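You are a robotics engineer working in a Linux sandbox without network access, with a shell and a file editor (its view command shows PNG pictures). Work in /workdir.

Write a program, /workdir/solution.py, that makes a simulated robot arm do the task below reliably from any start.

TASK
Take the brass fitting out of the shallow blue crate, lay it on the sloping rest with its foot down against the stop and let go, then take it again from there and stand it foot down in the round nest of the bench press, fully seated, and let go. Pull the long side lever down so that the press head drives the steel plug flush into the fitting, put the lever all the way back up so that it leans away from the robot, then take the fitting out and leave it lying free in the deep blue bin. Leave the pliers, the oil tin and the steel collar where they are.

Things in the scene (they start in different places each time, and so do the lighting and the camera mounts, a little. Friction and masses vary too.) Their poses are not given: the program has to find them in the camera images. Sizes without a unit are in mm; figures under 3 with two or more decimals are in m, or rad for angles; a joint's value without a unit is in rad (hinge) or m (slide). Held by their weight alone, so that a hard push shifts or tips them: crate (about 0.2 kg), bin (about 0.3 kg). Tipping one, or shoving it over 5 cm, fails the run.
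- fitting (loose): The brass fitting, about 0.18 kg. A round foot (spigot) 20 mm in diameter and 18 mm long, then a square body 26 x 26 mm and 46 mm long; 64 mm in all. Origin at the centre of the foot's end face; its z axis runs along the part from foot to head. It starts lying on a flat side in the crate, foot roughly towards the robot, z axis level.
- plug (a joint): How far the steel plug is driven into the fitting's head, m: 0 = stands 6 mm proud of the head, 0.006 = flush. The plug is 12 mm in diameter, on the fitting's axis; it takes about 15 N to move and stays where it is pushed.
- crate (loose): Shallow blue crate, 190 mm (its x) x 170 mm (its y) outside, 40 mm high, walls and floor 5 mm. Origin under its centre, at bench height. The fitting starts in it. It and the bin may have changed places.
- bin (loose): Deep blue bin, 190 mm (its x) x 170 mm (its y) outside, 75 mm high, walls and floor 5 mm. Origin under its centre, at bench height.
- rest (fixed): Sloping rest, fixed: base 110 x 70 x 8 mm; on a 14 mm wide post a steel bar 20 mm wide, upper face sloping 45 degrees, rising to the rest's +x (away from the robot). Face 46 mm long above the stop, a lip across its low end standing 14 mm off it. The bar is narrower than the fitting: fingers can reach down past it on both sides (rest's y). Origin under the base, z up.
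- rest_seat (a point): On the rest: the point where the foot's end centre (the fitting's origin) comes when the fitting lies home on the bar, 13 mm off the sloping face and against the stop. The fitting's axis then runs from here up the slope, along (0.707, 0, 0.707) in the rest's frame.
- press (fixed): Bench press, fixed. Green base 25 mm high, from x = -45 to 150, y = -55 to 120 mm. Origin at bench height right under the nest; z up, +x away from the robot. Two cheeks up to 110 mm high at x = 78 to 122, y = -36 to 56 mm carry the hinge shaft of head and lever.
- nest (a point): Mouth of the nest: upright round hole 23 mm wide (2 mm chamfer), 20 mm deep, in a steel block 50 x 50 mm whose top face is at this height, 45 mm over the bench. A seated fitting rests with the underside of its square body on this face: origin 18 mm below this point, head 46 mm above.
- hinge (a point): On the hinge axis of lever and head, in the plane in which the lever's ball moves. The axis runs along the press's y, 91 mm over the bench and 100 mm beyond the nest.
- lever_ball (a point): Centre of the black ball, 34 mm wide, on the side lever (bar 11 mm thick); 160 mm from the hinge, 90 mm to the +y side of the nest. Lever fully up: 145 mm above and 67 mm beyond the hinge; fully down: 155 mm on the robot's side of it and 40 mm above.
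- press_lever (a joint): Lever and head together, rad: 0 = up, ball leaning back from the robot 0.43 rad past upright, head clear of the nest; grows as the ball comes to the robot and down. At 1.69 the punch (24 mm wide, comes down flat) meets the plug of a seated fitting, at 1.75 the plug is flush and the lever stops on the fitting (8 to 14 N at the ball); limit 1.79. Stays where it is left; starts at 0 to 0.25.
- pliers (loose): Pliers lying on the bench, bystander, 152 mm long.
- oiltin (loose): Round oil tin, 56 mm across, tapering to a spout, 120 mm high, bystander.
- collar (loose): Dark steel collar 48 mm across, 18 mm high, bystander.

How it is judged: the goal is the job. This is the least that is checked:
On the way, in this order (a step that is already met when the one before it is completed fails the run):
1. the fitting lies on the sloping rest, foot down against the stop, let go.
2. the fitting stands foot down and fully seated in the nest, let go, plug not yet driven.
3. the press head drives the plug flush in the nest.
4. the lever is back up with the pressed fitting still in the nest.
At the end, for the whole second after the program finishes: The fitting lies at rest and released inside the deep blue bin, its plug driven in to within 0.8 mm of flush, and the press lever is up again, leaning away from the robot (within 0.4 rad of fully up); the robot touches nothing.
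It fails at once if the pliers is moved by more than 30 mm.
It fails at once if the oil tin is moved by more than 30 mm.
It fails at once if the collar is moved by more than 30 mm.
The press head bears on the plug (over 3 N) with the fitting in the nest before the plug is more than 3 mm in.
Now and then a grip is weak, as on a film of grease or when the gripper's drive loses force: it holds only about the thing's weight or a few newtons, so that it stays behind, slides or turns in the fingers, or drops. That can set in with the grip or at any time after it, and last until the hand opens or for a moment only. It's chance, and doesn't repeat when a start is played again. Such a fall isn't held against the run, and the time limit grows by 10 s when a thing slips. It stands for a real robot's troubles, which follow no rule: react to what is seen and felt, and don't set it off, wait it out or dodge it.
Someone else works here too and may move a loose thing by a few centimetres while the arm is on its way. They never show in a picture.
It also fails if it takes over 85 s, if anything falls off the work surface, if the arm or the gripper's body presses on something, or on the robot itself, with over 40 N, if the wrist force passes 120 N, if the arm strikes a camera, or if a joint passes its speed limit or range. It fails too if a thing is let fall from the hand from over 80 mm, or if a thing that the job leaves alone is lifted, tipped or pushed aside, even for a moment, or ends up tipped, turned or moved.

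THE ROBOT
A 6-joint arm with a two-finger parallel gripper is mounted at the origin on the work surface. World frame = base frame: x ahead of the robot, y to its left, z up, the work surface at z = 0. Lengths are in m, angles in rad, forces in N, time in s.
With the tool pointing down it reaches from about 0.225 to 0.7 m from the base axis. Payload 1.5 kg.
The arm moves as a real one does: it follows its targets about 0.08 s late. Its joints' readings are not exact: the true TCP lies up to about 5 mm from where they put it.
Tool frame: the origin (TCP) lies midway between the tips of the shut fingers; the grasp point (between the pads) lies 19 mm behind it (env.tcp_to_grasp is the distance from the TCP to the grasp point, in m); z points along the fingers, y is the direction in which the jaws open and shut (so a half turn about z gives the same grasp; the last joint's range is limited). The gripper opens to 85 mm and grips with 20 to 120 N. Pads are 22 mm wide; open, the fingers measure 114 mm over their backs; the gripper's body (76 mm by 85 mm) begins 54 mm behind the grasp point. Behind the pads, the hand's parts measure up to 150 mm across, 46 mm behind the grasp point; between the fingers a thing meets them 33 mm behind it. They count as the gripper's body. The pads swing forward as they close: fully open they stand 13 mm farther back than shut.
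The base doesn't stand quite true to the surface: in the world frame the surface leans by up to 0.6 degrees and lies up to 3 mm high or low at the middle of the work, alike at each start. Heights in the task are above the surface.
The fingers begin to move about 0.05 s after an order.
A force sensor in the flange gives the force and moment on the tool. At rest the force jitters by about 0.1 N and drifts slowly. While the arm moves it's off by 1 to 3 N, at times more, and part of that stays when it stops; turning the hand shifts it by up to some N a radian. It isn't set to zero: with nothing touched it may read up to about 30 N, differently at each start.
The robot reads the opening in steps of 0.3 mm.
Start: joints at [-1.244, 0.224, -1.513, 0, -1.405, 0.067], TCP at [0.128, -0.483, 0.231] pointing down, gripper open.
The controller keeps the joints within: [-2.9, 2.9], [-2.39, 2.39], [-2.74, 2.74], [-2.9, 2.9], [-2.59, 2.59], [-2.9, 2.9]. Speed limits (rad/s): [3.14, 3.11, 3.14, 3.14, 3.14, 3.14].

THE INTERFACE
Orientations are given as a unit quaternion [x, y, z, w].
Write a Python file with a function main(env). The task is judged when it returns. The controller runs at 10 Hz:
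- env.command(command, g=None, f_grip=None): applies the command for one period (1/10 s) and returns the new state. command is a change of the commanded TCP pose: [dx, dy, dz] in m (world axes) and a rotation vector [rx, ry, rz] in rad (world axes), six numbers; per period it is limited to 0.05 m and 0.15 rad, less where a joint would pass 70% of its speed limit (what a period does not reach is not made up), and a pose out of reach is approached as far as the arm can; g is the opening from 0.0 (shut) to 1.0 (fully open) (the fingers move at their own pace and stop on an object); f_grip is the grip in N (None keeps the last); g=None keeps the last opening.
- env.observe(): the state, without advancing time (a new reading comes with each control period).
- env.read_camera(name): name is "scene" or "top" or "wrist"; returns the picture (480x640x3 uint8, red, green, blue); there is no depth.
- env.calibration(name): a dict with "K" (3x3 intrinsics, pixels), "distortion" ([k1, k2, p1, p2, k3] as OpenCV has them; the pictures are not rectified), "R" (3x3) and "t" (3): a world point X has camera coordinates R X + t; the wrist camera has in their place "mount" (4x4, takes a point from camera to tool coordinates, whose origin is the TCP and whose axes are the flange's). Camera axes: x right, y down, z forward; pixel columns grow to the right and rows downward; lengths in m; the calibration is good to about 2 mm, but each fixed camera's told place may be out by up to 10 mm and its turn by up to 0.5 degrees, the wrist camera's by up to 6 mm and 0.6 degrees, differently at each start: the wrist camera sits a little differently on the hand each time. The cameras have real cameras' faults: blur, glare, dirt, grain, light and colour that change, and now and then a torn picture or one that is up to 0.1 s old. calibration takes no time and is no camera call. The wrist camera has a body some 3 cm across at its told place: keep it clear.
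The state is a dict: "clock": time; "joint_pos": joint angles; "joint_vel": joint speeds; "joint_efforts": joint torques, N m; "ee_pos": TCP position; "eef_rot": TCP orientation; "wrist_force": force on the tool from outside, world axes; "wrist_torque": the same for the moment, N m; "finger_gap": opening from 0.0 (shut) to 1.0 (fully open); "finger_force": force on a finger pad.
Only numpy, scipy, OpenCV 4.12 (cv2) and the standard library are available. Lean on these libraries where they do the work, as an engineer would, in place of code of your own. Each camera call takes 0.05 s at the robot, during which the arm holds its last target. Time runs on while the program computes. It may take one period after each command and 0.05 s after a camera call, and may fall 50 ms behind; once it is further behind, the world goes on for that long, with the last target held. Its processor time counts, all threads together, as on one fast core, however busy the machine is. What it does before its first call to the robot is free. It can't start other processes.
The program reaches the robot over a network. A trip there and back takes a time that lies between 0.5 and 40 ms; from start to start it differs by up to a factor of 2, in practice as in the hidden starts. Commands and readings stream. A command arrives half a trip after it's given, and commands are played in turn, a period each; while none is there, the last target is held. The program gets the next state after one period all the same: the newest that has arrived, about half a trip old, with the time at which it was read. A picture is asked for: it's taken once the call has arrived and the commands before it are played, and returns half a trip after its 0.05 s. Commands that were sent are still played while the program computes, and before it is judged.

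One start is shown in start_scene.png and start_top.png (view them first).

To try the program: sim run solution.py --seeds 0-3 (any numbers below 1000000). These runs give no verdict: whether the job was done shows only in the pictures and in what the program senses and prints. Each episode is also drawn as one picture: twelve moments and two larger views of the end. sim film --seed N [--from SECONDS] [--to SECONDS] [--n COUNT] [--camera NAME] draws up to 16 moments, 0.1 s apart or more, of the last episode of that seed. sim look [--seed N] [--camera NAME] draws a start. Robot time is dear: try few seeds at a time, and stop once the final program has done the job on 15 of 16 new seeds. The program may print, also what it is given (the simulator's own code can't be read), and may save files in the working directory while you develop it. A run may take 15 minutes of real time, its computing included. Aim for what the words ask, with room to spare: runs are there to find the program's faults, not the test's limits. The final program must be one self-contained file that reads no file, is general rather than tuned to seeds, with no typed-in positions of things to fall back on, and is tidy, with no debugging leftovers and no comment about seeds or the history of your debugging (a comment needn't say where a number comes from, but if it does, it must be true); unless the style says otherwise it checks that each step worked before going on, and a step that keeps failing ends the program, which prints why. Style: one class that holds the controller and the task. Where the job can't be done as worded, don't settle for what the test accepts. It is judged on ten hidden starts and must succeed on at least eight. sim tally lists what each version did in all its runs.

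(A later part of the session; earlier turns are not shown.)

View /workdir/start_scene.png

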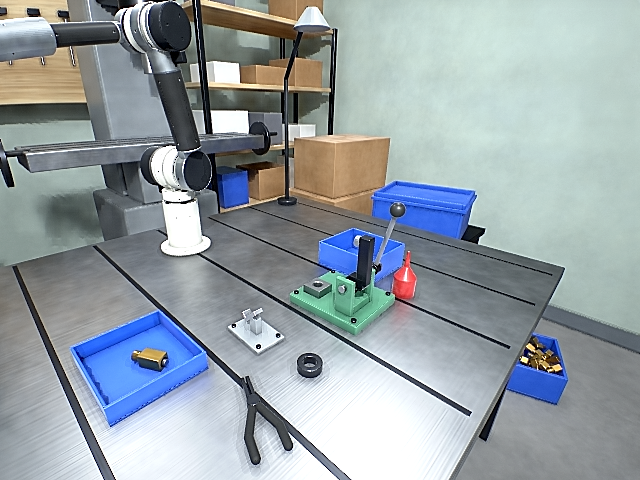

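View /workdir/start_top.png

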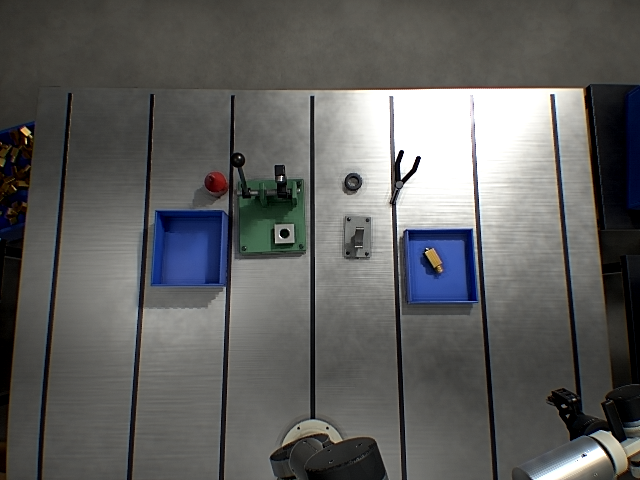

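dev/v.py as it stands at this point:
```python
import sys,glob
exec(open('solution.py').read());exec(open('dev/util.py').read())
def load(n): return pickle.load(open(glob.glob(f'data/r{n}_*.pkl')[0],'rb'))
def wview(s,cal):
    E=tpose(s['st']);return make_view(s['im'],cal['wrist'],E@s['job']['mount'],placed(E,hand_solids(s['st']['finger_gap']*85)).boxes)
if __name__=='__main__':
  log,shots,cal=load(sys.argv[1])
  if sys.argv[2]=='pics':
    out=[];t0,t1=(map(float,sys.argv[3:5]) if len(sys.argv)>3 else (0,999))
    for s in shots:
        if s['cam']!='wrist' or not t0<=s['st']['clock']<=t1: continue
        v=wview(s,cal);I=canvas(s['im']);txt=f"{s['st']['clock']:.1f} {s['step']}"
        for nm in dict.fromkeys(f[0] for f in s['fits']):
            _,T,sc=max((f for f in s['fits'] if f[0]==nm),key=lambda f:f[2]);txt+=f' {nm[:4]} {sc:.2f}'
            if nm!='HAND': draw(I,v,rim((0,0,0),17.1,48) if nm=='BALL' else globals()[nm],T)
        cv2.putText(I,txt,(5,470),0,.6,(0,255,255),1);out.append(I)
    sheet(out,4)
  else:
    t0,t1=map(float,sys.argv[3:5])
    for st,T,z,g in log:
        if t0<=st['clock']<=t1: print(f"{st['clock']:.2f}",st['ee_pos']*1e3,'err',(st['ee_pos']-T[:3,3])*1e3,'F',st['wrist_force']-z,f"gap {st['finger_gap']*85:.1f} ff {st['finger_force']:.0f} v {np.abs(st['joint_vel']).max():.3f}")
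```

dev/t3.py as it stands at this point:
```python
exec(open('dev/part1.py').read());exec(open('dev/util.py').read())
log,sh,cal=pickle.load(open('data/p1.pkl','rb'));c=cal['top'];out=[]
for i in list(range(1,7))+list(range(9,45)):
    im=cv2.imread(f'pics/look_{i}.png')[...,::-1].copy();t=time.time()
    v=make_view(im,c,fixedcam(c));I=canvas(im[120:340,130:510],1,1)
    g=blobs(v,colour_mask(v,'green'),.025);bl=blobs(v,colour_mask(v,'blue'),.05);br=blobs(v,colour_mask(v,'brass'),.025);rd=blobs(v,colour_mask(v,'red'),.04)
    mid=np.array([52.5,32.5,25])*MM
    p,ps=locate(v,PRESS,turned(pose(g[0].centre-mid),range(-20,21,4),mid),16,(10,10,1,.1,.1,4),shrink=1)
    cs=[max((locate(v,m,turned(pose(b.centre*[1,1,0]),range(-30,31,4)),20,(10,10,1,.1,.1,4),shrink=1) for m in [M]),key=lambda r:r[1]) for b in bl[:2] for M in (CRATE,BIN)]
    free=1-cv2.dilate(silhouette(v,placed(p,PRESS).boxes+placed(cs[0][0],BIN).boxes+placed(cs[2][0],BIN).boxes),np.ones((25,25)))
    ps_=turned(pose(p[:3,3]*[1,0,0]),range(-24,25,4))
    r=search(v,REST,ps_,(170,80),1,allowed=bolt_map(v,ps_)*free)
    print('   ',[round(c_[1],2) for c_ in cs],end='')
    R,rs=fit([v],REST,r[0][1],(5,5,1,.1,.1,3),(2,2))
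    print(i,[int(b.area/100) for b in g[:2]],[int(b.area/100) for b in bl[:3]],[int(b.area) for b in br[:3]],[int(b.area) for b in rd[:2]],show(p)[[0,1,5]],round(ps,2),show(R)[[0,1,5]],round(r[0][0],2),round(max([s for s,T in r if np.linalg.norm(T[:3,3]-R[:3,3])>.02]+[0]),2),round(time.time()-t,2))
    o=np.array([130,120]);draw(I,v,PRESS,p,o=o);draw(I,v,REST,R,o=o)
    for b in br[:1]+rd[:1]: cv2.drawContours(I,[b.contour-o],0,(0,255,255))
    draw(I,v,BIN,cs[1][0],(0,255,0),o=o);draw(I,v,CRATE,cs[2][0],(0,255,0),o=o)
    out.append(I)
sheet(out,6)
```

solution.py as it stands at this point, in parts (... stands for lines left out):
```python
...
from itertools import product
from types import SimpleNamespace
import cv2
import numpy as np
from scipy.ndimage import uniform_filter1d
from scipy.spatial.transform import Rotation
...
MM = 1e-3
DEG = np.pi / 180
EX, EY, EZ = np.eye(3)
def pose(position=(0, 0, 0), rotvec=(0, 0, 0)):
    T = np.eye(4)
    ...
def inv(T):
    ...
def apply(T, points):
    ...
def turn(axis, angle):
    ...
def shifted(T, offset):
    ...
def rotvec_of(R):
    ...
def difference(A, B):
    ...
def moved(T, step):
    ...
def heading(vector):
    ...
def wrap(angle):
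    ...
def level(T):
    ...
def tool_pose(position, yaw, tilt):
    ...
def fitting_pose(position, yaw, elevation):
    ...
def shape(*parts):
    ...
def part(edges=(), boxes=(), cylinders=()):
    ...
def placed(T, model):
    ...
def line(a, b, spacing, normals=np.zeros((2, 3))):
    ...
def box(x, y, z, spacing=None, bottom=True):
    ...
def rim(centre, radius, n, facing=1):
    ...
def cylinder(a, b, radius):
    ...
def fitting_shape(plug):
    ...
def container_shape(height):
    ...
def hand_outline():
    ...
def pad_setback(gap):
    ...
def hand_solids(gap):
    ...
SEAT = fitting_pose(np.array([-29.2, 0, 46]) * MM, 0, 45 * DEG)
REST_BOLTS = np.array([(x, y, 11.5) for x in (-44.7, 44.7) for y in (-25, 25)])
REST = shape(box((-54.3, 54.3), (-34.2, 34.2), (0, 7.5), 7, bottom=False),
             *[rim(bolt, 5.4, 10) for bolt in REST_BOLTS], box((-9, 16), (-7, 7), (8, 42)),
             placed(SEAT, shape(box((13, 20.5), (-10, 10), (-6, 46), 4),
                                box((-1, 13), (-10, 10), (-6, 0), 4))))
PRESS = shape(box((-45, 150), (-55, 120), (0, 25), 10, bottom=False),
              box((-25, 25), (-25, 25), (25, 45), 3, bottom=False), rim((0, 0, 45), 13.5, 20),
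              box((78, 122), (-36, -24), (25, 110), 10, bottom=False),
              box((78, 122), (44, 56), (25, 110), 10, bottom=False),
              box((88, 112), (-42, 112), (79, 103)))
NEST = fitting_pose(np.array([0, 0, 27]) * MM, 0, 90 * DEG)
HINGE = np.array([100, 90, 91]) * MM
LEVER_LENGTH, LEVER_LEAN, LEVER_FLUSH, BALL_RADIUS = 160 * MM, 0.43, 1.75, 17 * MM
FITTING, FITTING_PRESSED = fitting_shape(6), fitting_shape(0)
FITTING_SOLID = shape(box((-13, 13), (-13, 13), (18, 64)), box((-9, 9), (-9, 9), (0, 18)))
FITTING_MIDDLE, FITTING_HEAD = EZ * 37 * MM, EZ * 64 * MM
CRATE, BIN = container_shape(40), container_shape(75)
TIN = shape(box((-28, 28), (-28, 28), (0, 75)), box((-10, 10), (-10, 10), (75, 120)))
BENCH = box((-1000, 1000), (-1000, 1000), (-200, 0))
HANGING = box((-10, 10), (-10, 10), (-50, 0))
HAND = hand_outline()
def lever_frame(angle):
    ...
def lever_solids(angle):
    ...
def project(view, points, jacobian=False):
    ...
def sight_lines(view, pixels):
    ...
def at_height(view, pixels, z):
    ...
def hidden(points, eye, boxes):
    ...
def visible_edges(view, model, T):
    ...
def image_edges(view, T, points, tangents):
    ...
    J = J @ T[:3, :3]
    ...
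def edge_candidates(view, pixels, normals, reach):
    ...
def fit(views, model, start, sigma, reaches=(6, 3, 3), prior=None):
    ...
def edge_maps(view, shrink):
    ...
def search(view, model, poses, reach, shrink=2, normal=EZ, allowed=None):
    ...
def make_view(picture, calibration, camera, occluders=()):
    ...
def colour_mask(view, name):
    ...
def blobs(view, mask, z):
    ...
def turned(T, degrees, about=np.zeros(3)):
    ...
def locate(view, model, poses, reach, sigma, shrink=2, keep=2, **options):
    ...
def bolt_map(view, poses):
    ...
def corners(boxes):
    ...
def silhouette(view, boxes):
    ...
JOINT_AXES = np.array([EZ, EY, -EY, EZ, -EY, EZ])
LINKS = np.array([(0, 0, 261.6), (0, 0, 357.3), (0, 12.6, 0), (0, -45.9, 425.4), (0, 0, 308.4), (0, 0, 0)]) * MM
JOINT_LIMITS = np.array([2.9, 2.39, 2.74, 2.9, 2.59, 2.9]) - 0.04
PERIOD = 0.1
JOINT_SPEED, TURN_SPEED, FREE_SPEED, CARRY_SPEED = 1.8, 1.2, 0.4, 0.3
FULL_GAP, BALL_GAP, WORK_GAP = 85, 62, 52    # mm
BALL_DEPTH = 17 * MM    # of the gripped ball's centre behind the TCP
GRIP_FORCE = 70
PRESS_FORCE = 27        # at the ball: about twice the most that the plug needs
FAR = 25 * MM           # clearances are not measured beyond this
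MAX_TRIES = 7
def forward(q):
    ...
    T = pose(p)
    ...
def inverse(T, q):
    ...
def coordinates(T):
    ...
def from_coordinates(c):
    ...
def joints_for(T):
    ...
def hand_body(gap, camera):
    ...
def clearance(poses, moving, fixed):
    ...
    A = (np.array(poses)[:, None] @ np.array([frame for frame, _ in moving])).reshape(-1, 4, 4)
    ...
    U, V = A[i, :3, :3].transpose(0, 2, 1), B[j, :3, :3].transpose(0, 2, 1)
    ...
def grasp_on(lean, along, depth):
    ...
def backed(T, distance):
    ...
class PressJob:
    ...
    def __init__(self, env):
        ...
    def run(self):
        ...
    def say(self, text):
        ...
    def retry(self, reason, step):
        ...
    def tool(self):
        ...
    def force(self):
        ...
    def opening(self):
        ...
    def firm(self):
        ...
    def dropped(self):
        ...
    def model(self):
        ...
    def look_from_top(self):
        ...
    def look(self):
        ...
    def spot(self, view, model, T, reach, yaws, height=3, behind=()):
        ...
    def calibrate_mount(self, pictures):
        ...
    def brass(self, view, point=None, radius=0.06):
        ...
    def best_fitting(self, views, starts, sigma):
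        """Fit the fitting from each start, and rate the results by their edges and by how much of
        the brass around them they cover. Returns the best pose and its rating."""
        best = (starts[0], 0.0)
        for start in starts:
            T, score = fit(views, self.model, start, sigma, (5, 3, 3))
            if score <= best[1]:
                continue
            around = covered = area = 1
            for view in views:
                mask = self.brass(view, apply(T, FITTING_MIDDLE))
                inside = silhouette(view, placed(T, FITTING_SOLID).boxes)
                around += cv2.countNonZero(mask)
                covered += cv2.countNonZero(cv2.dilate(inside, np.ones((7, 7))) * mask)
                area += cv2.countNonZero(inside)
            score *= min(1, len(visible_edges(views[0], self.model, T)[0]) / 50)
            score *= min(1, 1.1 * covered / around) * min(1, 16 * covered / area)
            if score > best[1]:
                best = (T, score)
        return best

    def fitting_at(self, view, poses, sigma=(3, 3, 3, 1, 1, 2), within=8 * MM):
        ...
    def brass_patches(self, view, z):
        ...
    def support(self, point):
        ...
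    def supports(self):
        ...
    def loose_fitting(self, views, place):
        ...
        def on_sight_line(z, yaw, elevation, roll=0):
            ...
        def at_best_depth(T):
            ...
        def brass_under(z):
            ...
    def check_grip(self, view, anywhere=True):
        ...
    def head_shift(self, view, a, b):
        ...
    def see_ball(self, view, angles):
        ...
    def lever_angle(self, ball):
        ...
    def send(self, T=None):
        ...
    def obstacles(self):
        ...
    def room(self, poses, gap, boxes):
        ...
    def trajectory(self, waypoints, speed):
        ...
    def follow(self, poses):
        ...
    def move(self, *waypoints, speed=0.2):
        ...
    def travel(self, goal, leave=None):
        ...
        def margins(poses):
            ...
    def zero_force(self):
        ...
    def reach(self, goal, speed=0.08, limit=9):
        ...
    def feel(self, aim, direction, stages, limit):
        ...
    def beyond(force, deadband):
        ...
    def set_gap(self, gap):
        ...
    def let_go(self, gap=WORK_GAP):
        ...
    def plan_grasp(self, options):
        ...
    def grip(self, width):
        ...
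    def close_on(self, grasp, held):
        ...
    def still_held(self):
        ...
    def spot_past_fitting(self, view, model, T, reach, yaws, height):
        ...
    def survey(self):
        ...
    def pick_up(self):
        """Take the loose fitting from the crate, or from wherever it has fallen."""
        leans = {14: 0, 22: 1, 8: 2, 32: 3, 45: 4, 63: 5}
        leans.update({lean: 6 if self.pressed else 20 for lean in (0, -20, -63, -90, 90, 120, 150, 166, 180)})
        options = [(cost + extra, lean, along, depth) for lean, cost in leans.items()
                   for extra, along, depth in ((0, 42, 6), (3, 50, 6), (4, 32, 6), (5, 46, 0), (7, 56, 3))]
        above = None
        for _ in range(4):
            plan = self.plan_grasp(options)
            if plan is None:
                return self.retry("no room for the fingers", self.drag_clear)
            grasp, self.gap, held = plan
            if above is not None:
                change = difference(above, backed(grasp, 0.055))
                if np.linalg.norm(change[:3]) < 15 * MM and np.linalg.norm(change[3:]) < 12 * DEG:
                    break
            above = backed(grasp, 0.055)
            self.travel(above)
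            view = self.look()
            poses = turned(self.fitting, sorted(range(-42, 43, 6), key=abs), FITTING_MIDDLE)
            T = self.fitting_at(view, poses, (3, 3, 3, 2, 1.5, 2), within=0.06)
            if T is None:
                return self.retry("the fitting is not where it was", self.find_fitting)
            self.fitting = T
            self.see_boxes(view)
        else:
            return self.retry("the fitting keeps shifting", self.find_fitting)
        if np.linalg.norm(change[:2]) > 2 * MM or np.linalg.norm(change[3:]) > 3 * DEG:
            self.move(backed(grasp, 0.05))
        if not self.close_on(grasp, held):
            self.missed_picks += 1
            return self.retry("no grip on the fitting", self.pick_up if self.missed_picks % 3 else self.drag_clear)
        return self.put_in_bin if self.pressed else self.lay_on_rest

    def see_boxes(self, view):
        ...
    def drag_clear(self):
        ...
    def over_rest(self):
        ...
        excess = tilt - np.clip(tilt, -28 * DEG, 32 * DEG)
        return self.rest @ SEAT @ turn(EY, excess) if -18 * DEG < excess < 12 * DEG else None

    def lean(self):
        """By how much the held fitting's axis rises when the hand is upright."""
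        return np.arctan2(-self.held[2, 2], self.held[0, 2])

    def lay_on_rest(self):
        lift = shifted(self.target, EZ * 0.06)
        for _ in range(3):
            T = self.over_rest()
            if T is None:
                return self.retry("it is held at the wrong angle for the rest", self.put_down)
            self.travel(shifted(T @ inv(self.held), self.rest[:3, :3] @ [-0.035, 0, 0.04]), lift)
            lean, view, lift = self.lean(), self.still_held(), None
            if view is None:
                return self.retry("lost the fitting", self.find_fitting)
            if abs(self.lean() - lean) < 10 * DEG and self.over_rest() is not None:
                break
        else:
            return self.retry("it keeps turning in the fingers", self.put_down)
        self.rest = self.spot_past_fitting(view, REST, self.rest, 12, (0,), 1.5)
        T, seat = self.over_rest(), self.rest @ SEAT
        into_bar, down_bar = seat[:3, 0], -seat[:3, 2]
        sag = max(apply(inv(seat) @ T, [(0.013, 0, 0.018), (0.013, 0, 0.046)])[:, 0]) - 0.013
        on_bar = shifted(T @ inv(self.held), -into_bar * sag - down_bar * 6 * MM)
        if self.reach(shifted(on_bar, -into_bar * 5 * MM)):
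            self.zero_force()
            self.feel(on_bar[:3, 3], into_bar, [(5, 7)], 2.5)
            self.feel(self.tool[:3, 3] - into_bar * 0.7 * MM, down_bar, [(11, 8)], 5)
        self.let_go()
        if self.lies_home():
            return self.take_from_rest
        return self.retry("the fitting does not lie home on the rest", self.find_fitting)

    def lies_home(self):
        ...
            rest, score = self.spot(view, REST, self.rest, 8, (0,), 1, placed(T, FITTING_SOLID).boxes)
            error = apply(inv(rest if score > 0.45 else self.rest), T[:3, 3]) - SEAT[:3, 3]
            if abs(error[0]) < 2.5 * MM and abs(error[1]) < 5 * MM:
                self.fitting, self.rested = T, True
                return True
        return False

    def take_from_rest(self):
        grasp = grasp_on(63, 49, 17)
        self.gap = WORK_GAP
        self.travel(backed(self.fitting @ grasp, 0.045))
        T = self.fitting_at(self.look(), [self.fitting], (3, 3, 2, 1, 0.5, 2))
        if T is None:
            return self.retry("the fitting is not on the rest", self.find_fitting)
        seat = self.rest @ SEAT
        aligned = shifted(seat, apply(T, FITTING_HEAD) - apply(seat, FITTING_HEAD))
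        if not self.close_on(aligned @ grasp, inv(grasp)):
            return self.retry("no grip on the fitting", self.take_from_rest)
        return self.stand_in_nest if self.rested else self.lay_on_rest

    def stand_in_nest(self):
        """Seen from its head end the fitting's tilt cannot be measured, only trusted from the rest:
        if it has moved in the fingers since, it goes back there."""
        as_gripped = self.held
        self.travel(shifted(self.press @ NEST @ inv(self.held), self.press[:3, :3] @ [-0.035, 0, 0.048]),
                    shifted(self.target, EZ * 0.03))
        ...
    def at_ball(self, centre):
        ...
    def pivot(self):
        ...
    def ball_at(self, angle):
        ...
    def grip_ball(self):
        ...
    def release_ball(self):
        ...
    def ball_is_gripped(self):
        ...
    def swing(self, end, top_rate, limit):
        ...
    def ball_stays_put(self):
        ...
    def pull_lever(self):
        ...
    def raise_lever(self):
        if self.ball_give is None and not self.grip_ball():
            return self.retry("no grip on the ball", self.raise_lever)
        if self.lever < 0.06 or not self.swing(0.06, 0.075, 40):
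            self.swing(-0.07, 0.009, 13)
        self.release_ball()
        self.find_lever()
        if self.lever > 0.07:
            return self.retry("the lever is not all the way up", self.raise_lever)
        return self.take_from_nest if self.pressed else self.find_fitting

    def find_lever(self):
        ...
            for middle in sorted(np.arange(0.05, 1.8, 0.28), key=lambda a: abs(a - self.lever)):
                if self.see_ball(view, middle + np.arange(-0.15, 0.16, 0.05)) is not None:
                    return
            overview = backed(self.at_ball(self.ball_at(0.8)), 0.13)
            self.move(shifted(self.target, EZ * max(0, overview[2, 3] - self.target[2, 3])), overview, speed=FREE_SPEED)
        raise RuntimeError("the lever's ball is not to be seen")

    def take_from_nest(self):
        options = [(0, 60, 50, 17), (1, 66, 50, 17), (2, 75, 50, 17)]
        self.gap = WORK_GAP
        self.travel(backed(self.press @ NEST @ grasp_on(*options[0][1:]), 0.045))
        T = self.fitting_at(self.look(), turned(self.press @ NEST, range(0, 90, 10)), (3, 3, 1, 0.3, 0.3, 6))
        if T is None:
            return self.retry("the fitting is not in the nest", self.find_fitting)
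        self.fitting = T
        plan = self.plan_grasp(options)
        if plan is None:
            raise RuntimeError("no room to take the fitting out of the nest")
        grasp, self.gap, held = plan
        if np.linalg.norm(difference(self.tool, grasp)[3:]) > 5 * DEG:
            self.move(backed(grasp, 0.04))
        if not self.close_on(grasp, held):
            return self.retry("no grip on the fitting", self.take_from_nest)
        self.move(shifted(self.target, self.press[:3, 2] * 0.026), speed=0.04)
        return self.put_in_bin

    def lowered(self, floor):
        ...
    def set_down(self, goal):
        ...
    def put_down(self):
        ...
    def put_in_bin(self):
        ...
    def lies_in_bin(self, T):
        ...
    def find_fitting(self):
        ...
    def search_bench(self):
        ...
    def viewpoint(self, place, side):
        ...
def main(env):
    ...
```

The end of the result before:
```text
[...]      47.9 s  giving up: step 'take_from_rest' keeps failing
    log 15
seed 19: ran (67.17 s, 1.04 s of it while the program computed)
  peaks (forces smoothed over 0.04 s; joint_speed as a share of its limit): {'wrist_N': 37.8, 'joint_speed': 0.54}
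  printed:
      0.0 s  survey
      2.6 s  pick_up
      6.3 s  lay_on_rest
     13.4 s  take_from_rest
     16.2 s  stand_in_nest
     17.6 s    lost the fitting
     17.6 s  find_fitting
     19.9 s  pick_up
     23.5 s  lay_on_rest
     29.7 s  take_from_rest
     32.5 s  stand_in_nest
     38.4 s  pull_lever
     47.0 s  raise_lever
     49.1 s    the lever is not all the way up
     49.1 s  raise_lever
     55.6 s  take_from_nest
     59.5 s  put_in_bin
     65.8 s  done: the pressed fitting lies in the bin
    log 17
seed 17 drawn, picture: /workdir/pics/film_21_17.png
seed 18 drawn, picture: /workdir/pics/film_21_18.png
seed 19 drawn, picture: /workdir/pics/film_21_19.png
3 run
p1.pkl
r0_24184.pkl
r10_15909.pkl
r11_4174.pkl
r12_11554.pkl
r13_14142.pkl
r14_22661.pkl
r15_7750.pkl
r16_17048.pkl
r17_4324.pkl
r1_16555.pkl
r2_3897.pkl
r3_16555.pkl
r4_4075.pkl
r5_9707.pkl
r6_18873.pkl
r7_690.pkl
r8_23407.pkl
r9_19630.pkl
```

```bash
cd /workdir; python3 dev/v.py 15 pics 0 20; cp m.png m2.png; python3 dev/v.py 16 pics 15 60; python3 dev/v.py 16 log 37.8 39.2 | cut -c1-110
```

View /workdir/m2.png

View /workdir/m.png

```text
37.83 [482.26 148.76 132.73] err [ 2.43 -3.18  1.97] F [-0.49  0.3   6.75] gap 31.2 ff 74 v 0.025
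37.92 [481.96 148.79 131.96] err [ 2.51 -3.18  2.27] F [-1.42  0.37  6.98] gap 31.2 ff 74 v 0.026
38.02 [481.67 148.82 131.2 ] err [ 2.59 -3.17  2.57] F [-1.1   0.4   6.51] gap 31.2 ff 74 v 0.026
38.12 [481.35 148.85 130.41] err [ 2.65 -3.17  2.85] F [-0.5   0.54  6.07] gap 31.2 ff 74 v 0.029
38.23 [481.06 148.88 129.64] err [ 2.72 -3.16  3.15] F [-0.59  0.57  6.11] gap 31.2 ff 74 v 0.025
38.33 [480.79 148.9  128.91] err [ 2.8  -3.16  3.49] F [-0.54 -0.04  6.31] gap 31.2 ff 74 v 0.024
38.42 [480.53 148.93 128.19] err [ 2.88 -3.15  3.84] F [-0.8   0.18  6.27] gap 31.2 ff 74 v 0.028
38.52 [480.11 148.96 126.82] err [ 2.81 -3.15  3.55] F [1.35 0.43 2.22] gap 33.8 ff 1 v 0.035
38.62 [478.17 149.   124.3 ] err [ 0.87 -3.12  1.04] F [-0.05 -0.01  0.6 ] gap 38.6 ff 0 v 0.019
38.73 [477.54 149.83 123.63] err [ 0.24 -2.28  0.36] F [-0.19  0.5   0.42] gap 53.2 ff 0 v 0.019
38.83 [477.29 150.59 123.57] err [-0.02 -1.53  0.3 ] F [-0.15 -0.14  0.66] gap 61.9 ff 0 v 0.015
38.92 [477.08 151.21 123.56] err [ 0.87 -0.98 -2.72] F [-0.16  0.41  0.55] gap 61.9 ff 0 v 0.019
39.02 [475.64 151.44 125.03] err [ 2.6  -0.97 -9.99] F [ 0.56  0.54 -0.63] gap 61.9 ff 0 v 0.226
39.12 [470.23 150.7  133.49] err [  1.95  -2.05 -14.63] F [-0.27  0.99  0.22] gap 61.9 ff 0 v 0.333
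```

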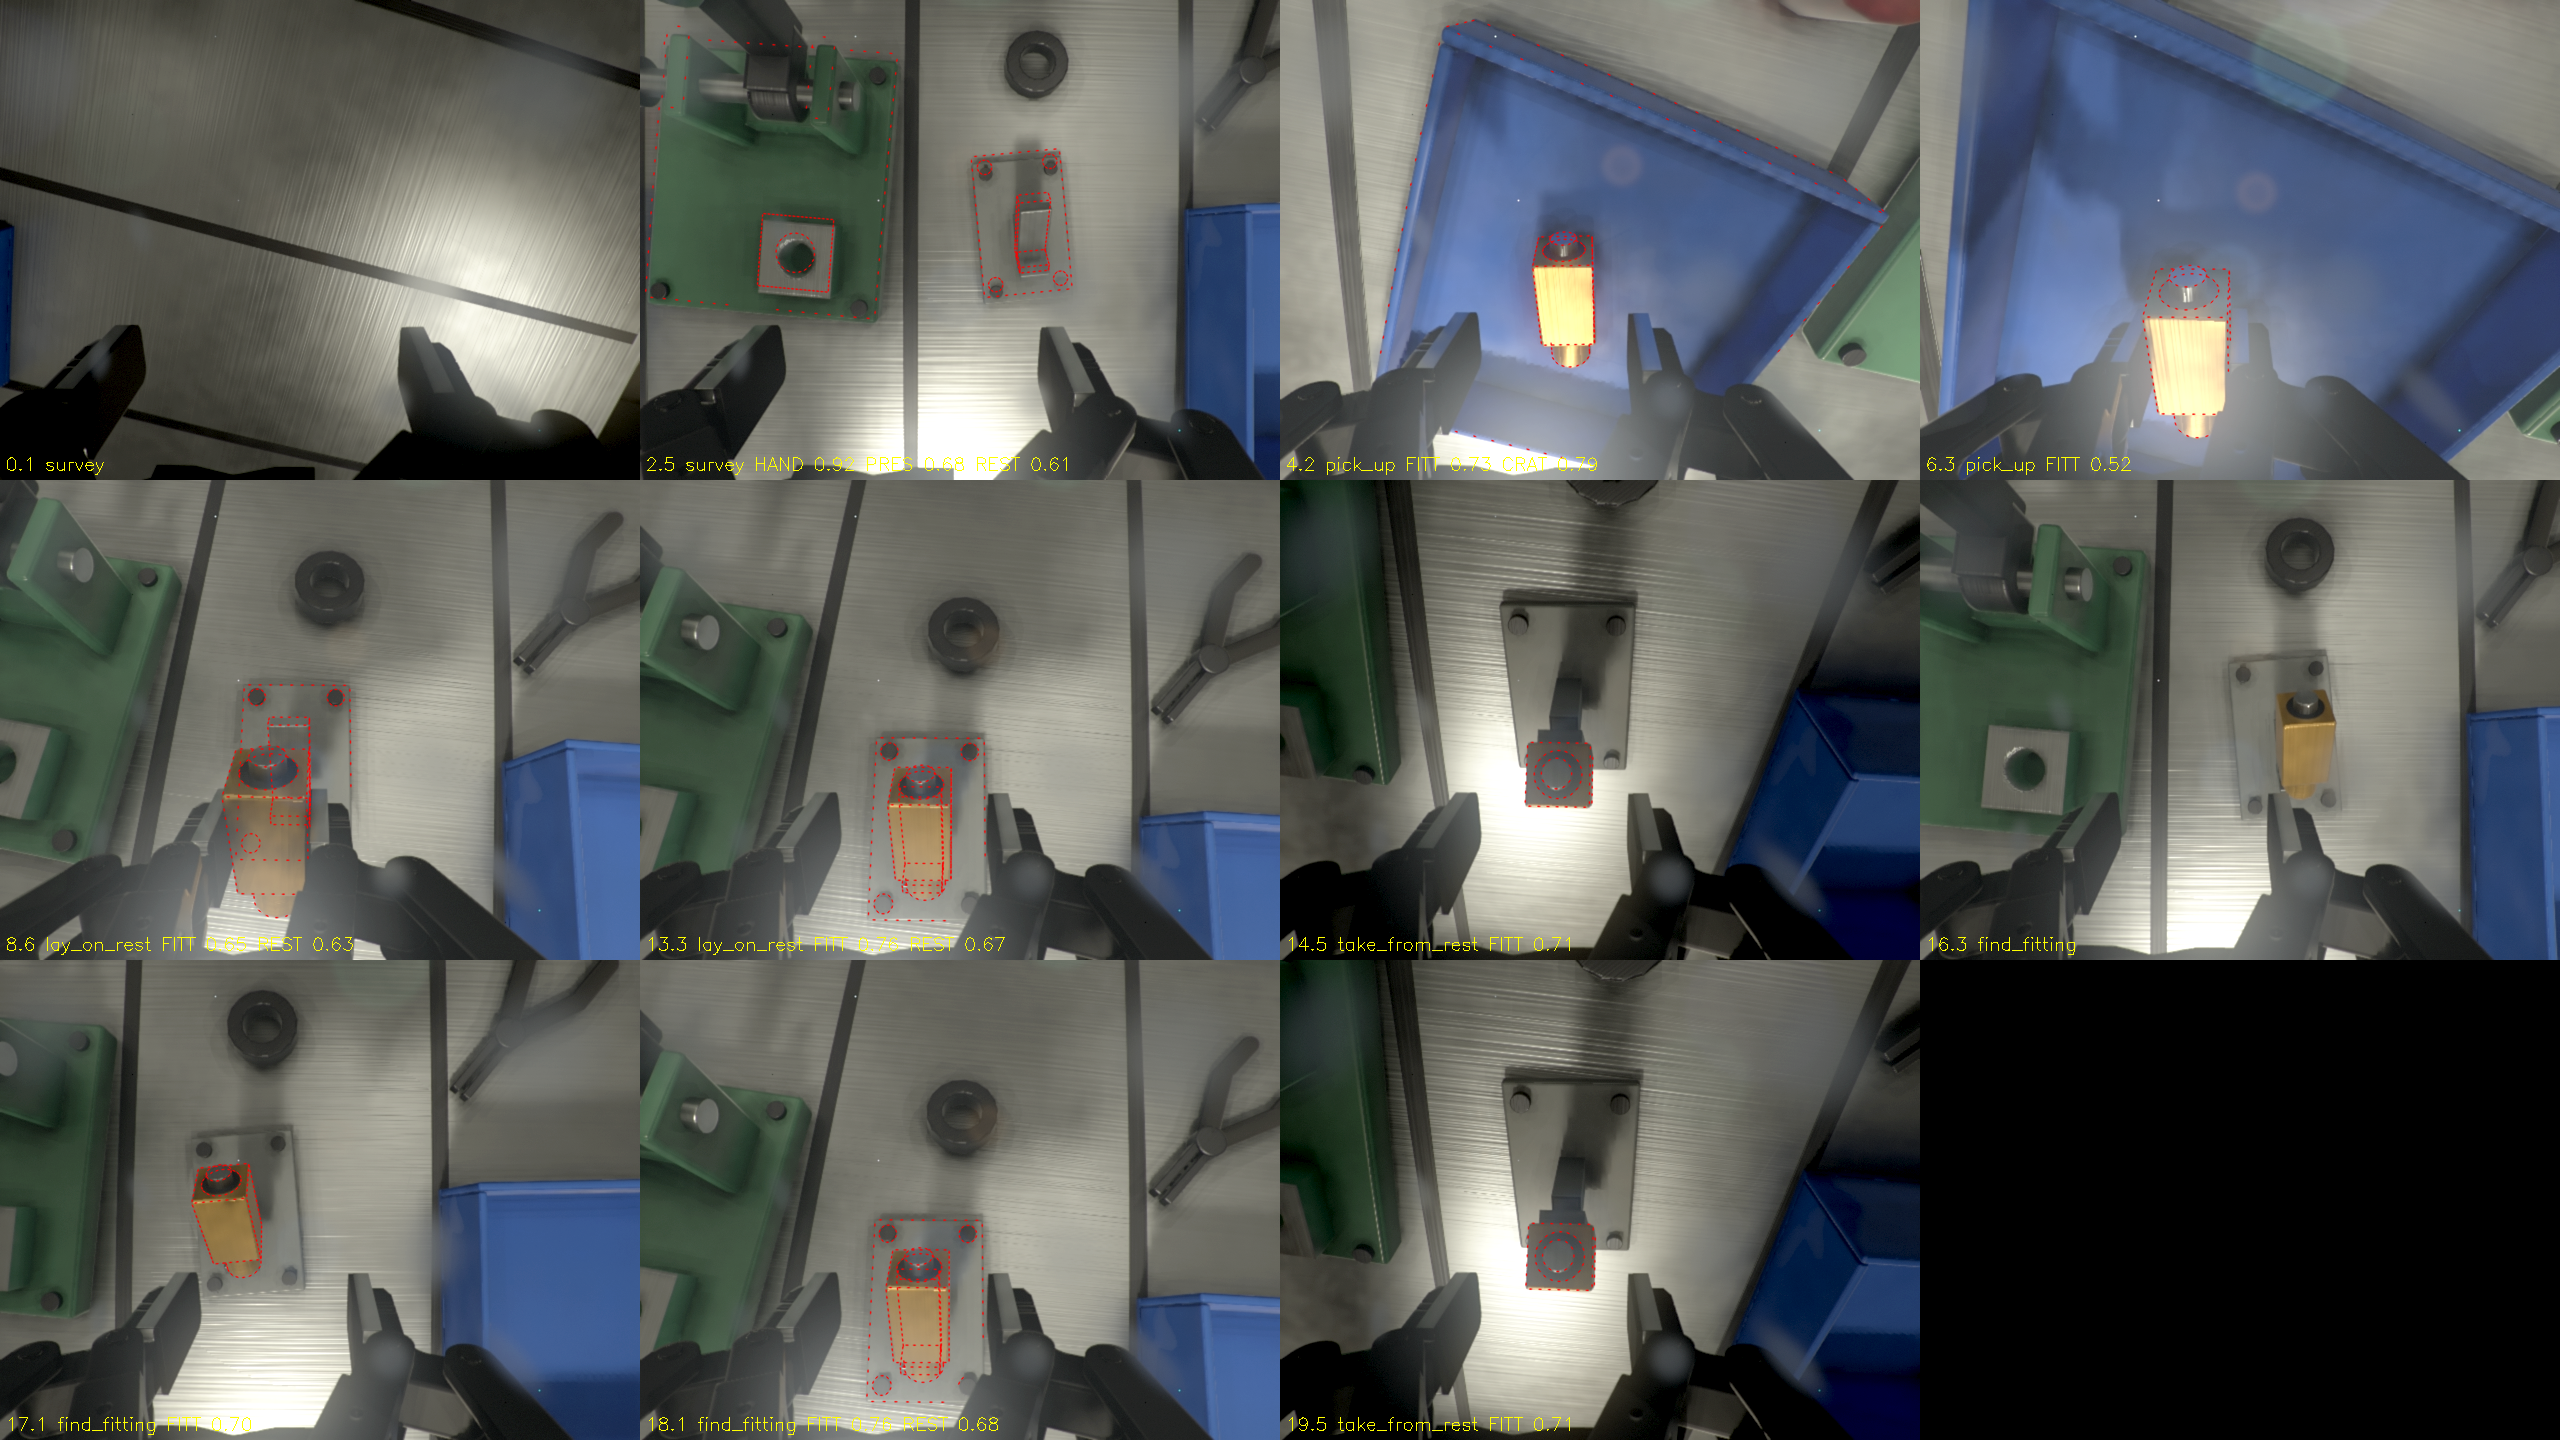

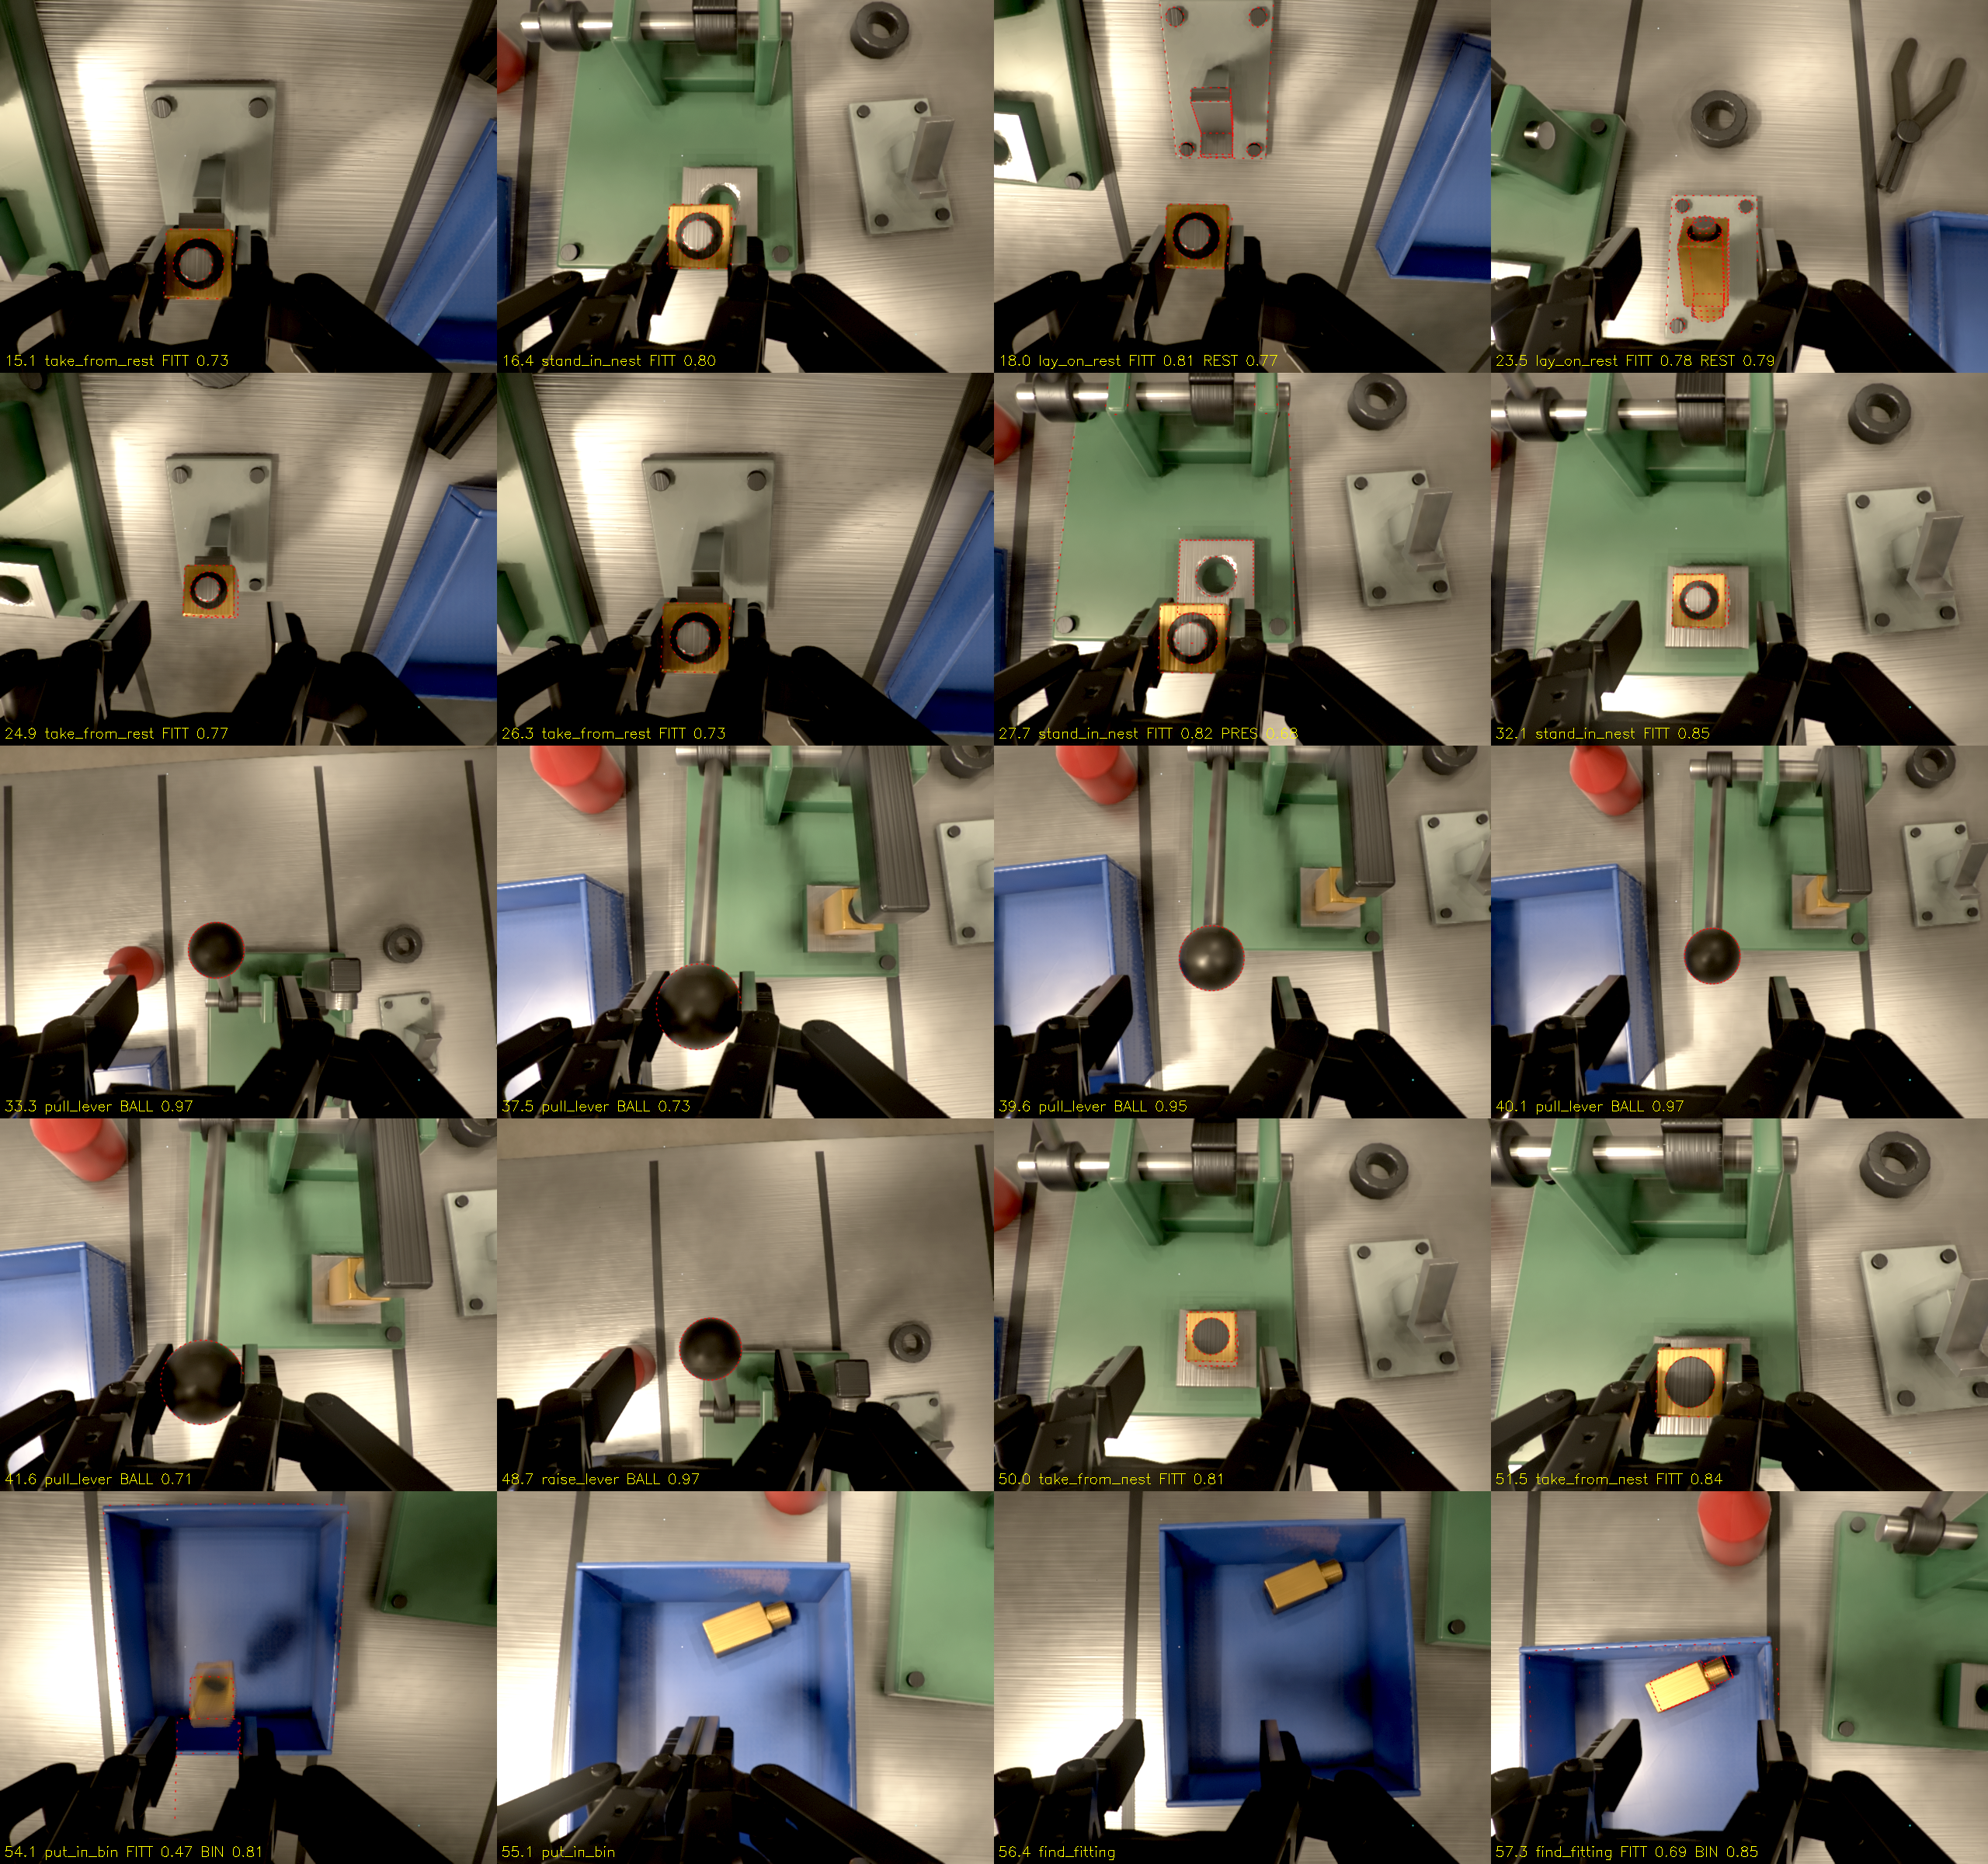

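```bash
cd /workdir; python3 - <<'E'
exec(open('dev/ed.py').read())
sub("""            score *= min(1, 1.1 * covered / around) * min(1, 16 * covered / area)
""","""            score *= 0.7 + 0.3 * min(1, 1.1 * covered / around) * min(1, 16 * covered / area)
""")
sub("""and by how much of
        the brass around them they cover. Returns""","""and, less so because
        glare can wash it out, by the brass they cover. Returns""")
save()
E
cat > dev/t9.py <<'E'
__name__='x';exec(open('dev/v.py').read())
from collections import defaultdict
R=defaultdict(list)
def rate(j,v,poses,sig,within=.008):
    m=apply(poses[0],FITTING_MIDDLE);reach=4+v.K[0,0]*within/np.linalg.norm(m-v.camera[:3,3])
    return j.best_fitting([v],[T for _,T in search(v,j.model,poses,int(reach))[:4]]+poses[:1],sig)[1]
for n in range(3,int(sys.argv[1])+1):
  log,shots,cal=load(n);j=PressJob.__new__(PressJob)
  for i,s in enumerate(shots):
    if s['cam']!='wrist' or i<5: continue
    vars(j).update(s['job']);j.state=s['st'];v=wview(s,cal);st=s['step'];h=j.held is not None
    if st=='take_from_rest' and not h: R['rest head-on'].append(rate(j,v,[j.fitting],(3,3,2,1,.5,2)))
    if st=='lay_on_rest' and not h: R['rest top'].append(rate(j,v,[j.rest@SEAT],(.7,3,4,2,1,2)))
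    if st in('stand_in_nest','take_from_nest') and not h: R['nest'].append(rate(j,v,turned(j.press@NEST,(0,-10,10)),(3,3,3,1,1,2)))
    if st=='pick_up' and not h: R['pick'].append(rate(j,v,turned(j.fitting,range(-42,43,6),FITTING_MIDDLE),(3,3,3,2,1.5,2),.06))
    if h and s['st']['finger_gap']>.2: R['held'].append(j.best_fitting([v],[j.tool@j.held,search(v,j.model,[j.tool@j.held],(4,16),normal=j.tool[:3,2])[0][1]],(3,.6,3,.3,.3,.3))[1])
    if st=='stand_in_nest' and h:
        v.occluders+=placed(j.tool@j.held,FITTING_SOLID).boxes;v.brass=None
        R['EMPTY nest'].append(rate(j,v,turned(j.press@NEST,range(0,90,10)),(3,3,3,1,1,6)))
        R['EMPTY rest'].append(rate(j,v,[j.rest@SEAT],(3,3,3,1,1,2)))
    if st=='lay_on_rest' and h:
        v.occluders+=placed(j.tool@j.held,FITTING_SOLID).boxes;v.brass=None;R['EMPTY rest2'].append(rate(j,v,[j.rest@SEAT],(3,3,3,1,1,2)))
    if st=='put_in_bin':
        if h: v.occluders+=placed(j.tool@j.held,FITTING_SOLID).boxes;v.brass=None
        ly=fitting_pose(apply(j.bin,EZ*.018),heading(j.bin[:3,0]),0)@pose(-FITTING_MIDDLE)
        R['EMPTY bin' if h else 'bin'].append(rate(j,v,turned(ly,range(0,360,10),FITTING_MIDDLE),(3,3,3,1,1,2),.06))
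    for nm in('REST','PRESS','BIN','CRATE','BALL'):
        f=[f[2] for f in s['fits'] if f[0]==nm]
        if f: R[nm+' '+st].append(max(f))
for k,v in sorted(R.items()): v=np.sort(v);print(f'{k:24}',len(v),v[:4],np.median(v).round(2),v[-3:])
E
python3 dev/t9.py 17
cat > dev/fake.py <<'E'
import sys,io,contextlib
exec(open('solution.py').read());exec(open('dev/util.py').read())
cal=pickle.load(open('data/p1.pkl','rb'))[2]
class Env:
    tcp_to_grasp=.0187
    def __init__(s): s.q=np.array([-1.244,.224,-1.513,0,-1.405,.067]);s.T=forward(s.q)[0];s.t=0;s.g=1;s.w=26;s.j5=-9;s.qv=0;s.room=1;s.job=None
    def calibration(s,n): return cal[n]
    def observe(s): return dict(clock=s.t,joint_pos=s.q,joint_vel=np.zeros(6),ee_pos=s.T[:3,3],eef_rot=Rotation.from_matrix(s.T[:3,:3]).as_quat(),wrist_force=np.zeros(3),finger_gap=s.g,finger_force=70)
    def command(s,c,g,f):
        s.T=moved(s.T,c);q=inverse(s.T,s.q)
        if q is None: raise RuntimeError('IK')
        s.qv=max(s.qv,np.abs(q-s.q).max()*10);s.q=q;s.j5=max(s.j5,q[4]);s.t+=.1;j=s.job
        s.g=max(g,(s.w-1)/85)
        r=clearance([s.T],hand_body(s.g*85,j.mount).boxes,placed(j.tin,TIN).boxes+placed(j.bin,BIN).boxes[:4]+placed(j.crate,CRATE).boxes[:4]+placed(j.press,PRESS).boxes[2:]+placed(j.press,lever_solids(j.lever)).boxes[2:])
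        if r<s.room: s.room=r;s.where=j.step
        return s.observe()
class J(PressJob):
    def say(s,t):
        if t[0]!=' ': s.step=t
        s.msgs.append(t)
    def look(s): return None
    def survey(s):
        s.travel(tool_pose((.6*s.rest[:3,3]+.4*s.press[:3,3])*[1,1,0]+[-.03,0,.18],0,15*DEG));return s.pick_up
    def fitting_at(s,v,poses,*a,**k): return poses[0]
    def see_boxes(s,v): pass
    def check_grip(s,v,anywhere=True): return True
    def head_shift(s,*a): return 0
    def spot(s,v,m,T,*a,**k): return T,1
    def see_ball(s,v,a): s.lever=float(np.clip(s.lever,0,1.75));return s.ball_at(s.lever)
    def grip(s,w): s.env.w=w;return super().grip(w)
    def feel(s,aim,d,stages,lim): return super().feel(aim,d,[(0,20)],lim)
    def swing(s,end,r,lim):
        super().swing(np.clip(end,0,1.75),r,lim);return end>1.75
    def ball_stays_put(s): return True
rng=np.random.default_rng(0);U=rng.uniform;bad=0;st=[]
for i in range(int(sys.argv[1])):
    e=Env();j=e.job=J(e);j.msgs=[];P=lambda x,y,a:pose((x,y,0),EZ*U(-a,a)*DEG)
    while 1:
        j.press=P(U(.475,.56),U(.045,.115),9);j.rest=P(U(.48,.57),U(-.125,-.058),14)
        A,B=P(U(.42,.52),U(.29,.37),15),P(U(.42,.52),U(-.36,-.26),15);j.crate,j.bin=(A,B) if i%2 else (B,A)
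        j.tin=P(U(.62,.69),U(.25,.32),0);ok=1
        th=[placed(T,m).boxes for T,m in((j.press,PRESS),(j.rest,REST),(j.crate,CRATE),(j.bin,BIN),(j.tin,TIN))]
        if all(clearance([np.eye(4)],th[a],th[b])>.003 for a in range(5) for b in range(a)): break
    j.lever=U(0,.25);j.fitting=fitting_pose(apply(j.crate,(U(-.03,.03),U(-.03,.03),.018)),U(-40,40)*DEG,0)@pose(-FITTING_MIDDLE)
    j.run();st.append((e.t,e.j5,e.qv,e.room*1e3))
    if len(j.msgs)!=9 or e.room<.003: bad+=1;print(i,j.msgs[-4:],round(e.room*1e3,1),e.where,show(j.press)[[0,1,5]],show(j.rest)[[0,1,5]],show(j.bin)[[0,1,5]],show(j.tin)[:2])
print(bad,np.min(st,0),np.max(st,0))
E
time python3 dev/fake.py 150
```

```text
BALL pull_lever          37 [0.66 0.67 0.67 0.67] 0.86 [0.97 0.97 0.97]
BALL raise_lever         13 [0.84 0.88 0.89 0.9 ] 0.92 [0.97 0.97 0.98]
BIN find_fitting         3 [0.84 0.84 0.85] 0.84 [0.84 0.84 0.85]
BIN pick_up              1 [0.72] 0.72 [0.72]
BIN put_in_bin           21 [0.5  0.65 0.66 0.78] 0.89 [0.95 0.95 0.96]
CRATE find_fitting       5 [0.79 0.87 0.91 0.93] 0.91 [0.91 0.93 0.98]
CRATE pick_up            48 [0.42 0.42 0.47 0.48] 0.76 [0.91 0.91 0.91]
EMPTY bin                22 [0.14 0.16 0.17 0.17] 0.23 [0.3  0.33 0.53]
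EMPTY nest               14 [0.24 0.25 0.26 0.27] 0.32 [0.36 0.39 0.45]
EMPTY rest               14 [0.   0.16 0.19 0.2 ] 0.28 [0.3  0.32 0.37]
EMPTY rest2              17 [0.   0.   0.21 0.21] 0.24 [0.28 0.3  0.32]
PRESS stand_in_nest      11 [0.64 0.66 0.67 0.68] 0.7 [0.71 0.75 0.76]
REST find_fitting        8 [0.62 0.67 0.67 0.67] 0.67 [0.67 0.68 0.68]
REST lay_on_rest         30 [0.62 0.63 0.64 0.64] 0.74 [0.81 0.83 0.84]
bin                      10 [0.62 0.73 0.75 0.75] 0.77 [0.8  0.82 0.87]
held                     99 [0.2  0.32 0.44 0.46] 0.75 [0.84 0.84 0.84]
nest                     22 [0.8  0.8  0.82 0.83] 0.85 [0.88 0.89 0.92]
pick                     62 [0.43 0.52 0.53 0.54] 0.77 [0.84 0.84 0.85]
rest head-on             22 [0.5 0.5 0.5 0.5] 0.8 [0.87 0.87 0.89]
rest top                 15 [0.73 0.76 0.76 0.77] 0.8 [0.83 0.83 0.83]
Traceback (most recent call last):
  File "/workdir/dev/fake.py", line 45, in <module>
    j.run();st.append((e.t,e.j5,e.qv,e.room*1e3))
    ~~~~~^^
  File "<string>", line 577, in run
  File "<string>", line 1367, in find_fitting
  File "<string>", line 1391, in search_bench
  File "<string>", line 693, in brass_patches
  File "<string>", line 655, in brass
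AttributeError: 'NoneType' object has no attribute 'brass'

real	0m0.701s
user	0m1.210s
sys	0m0.075s
```

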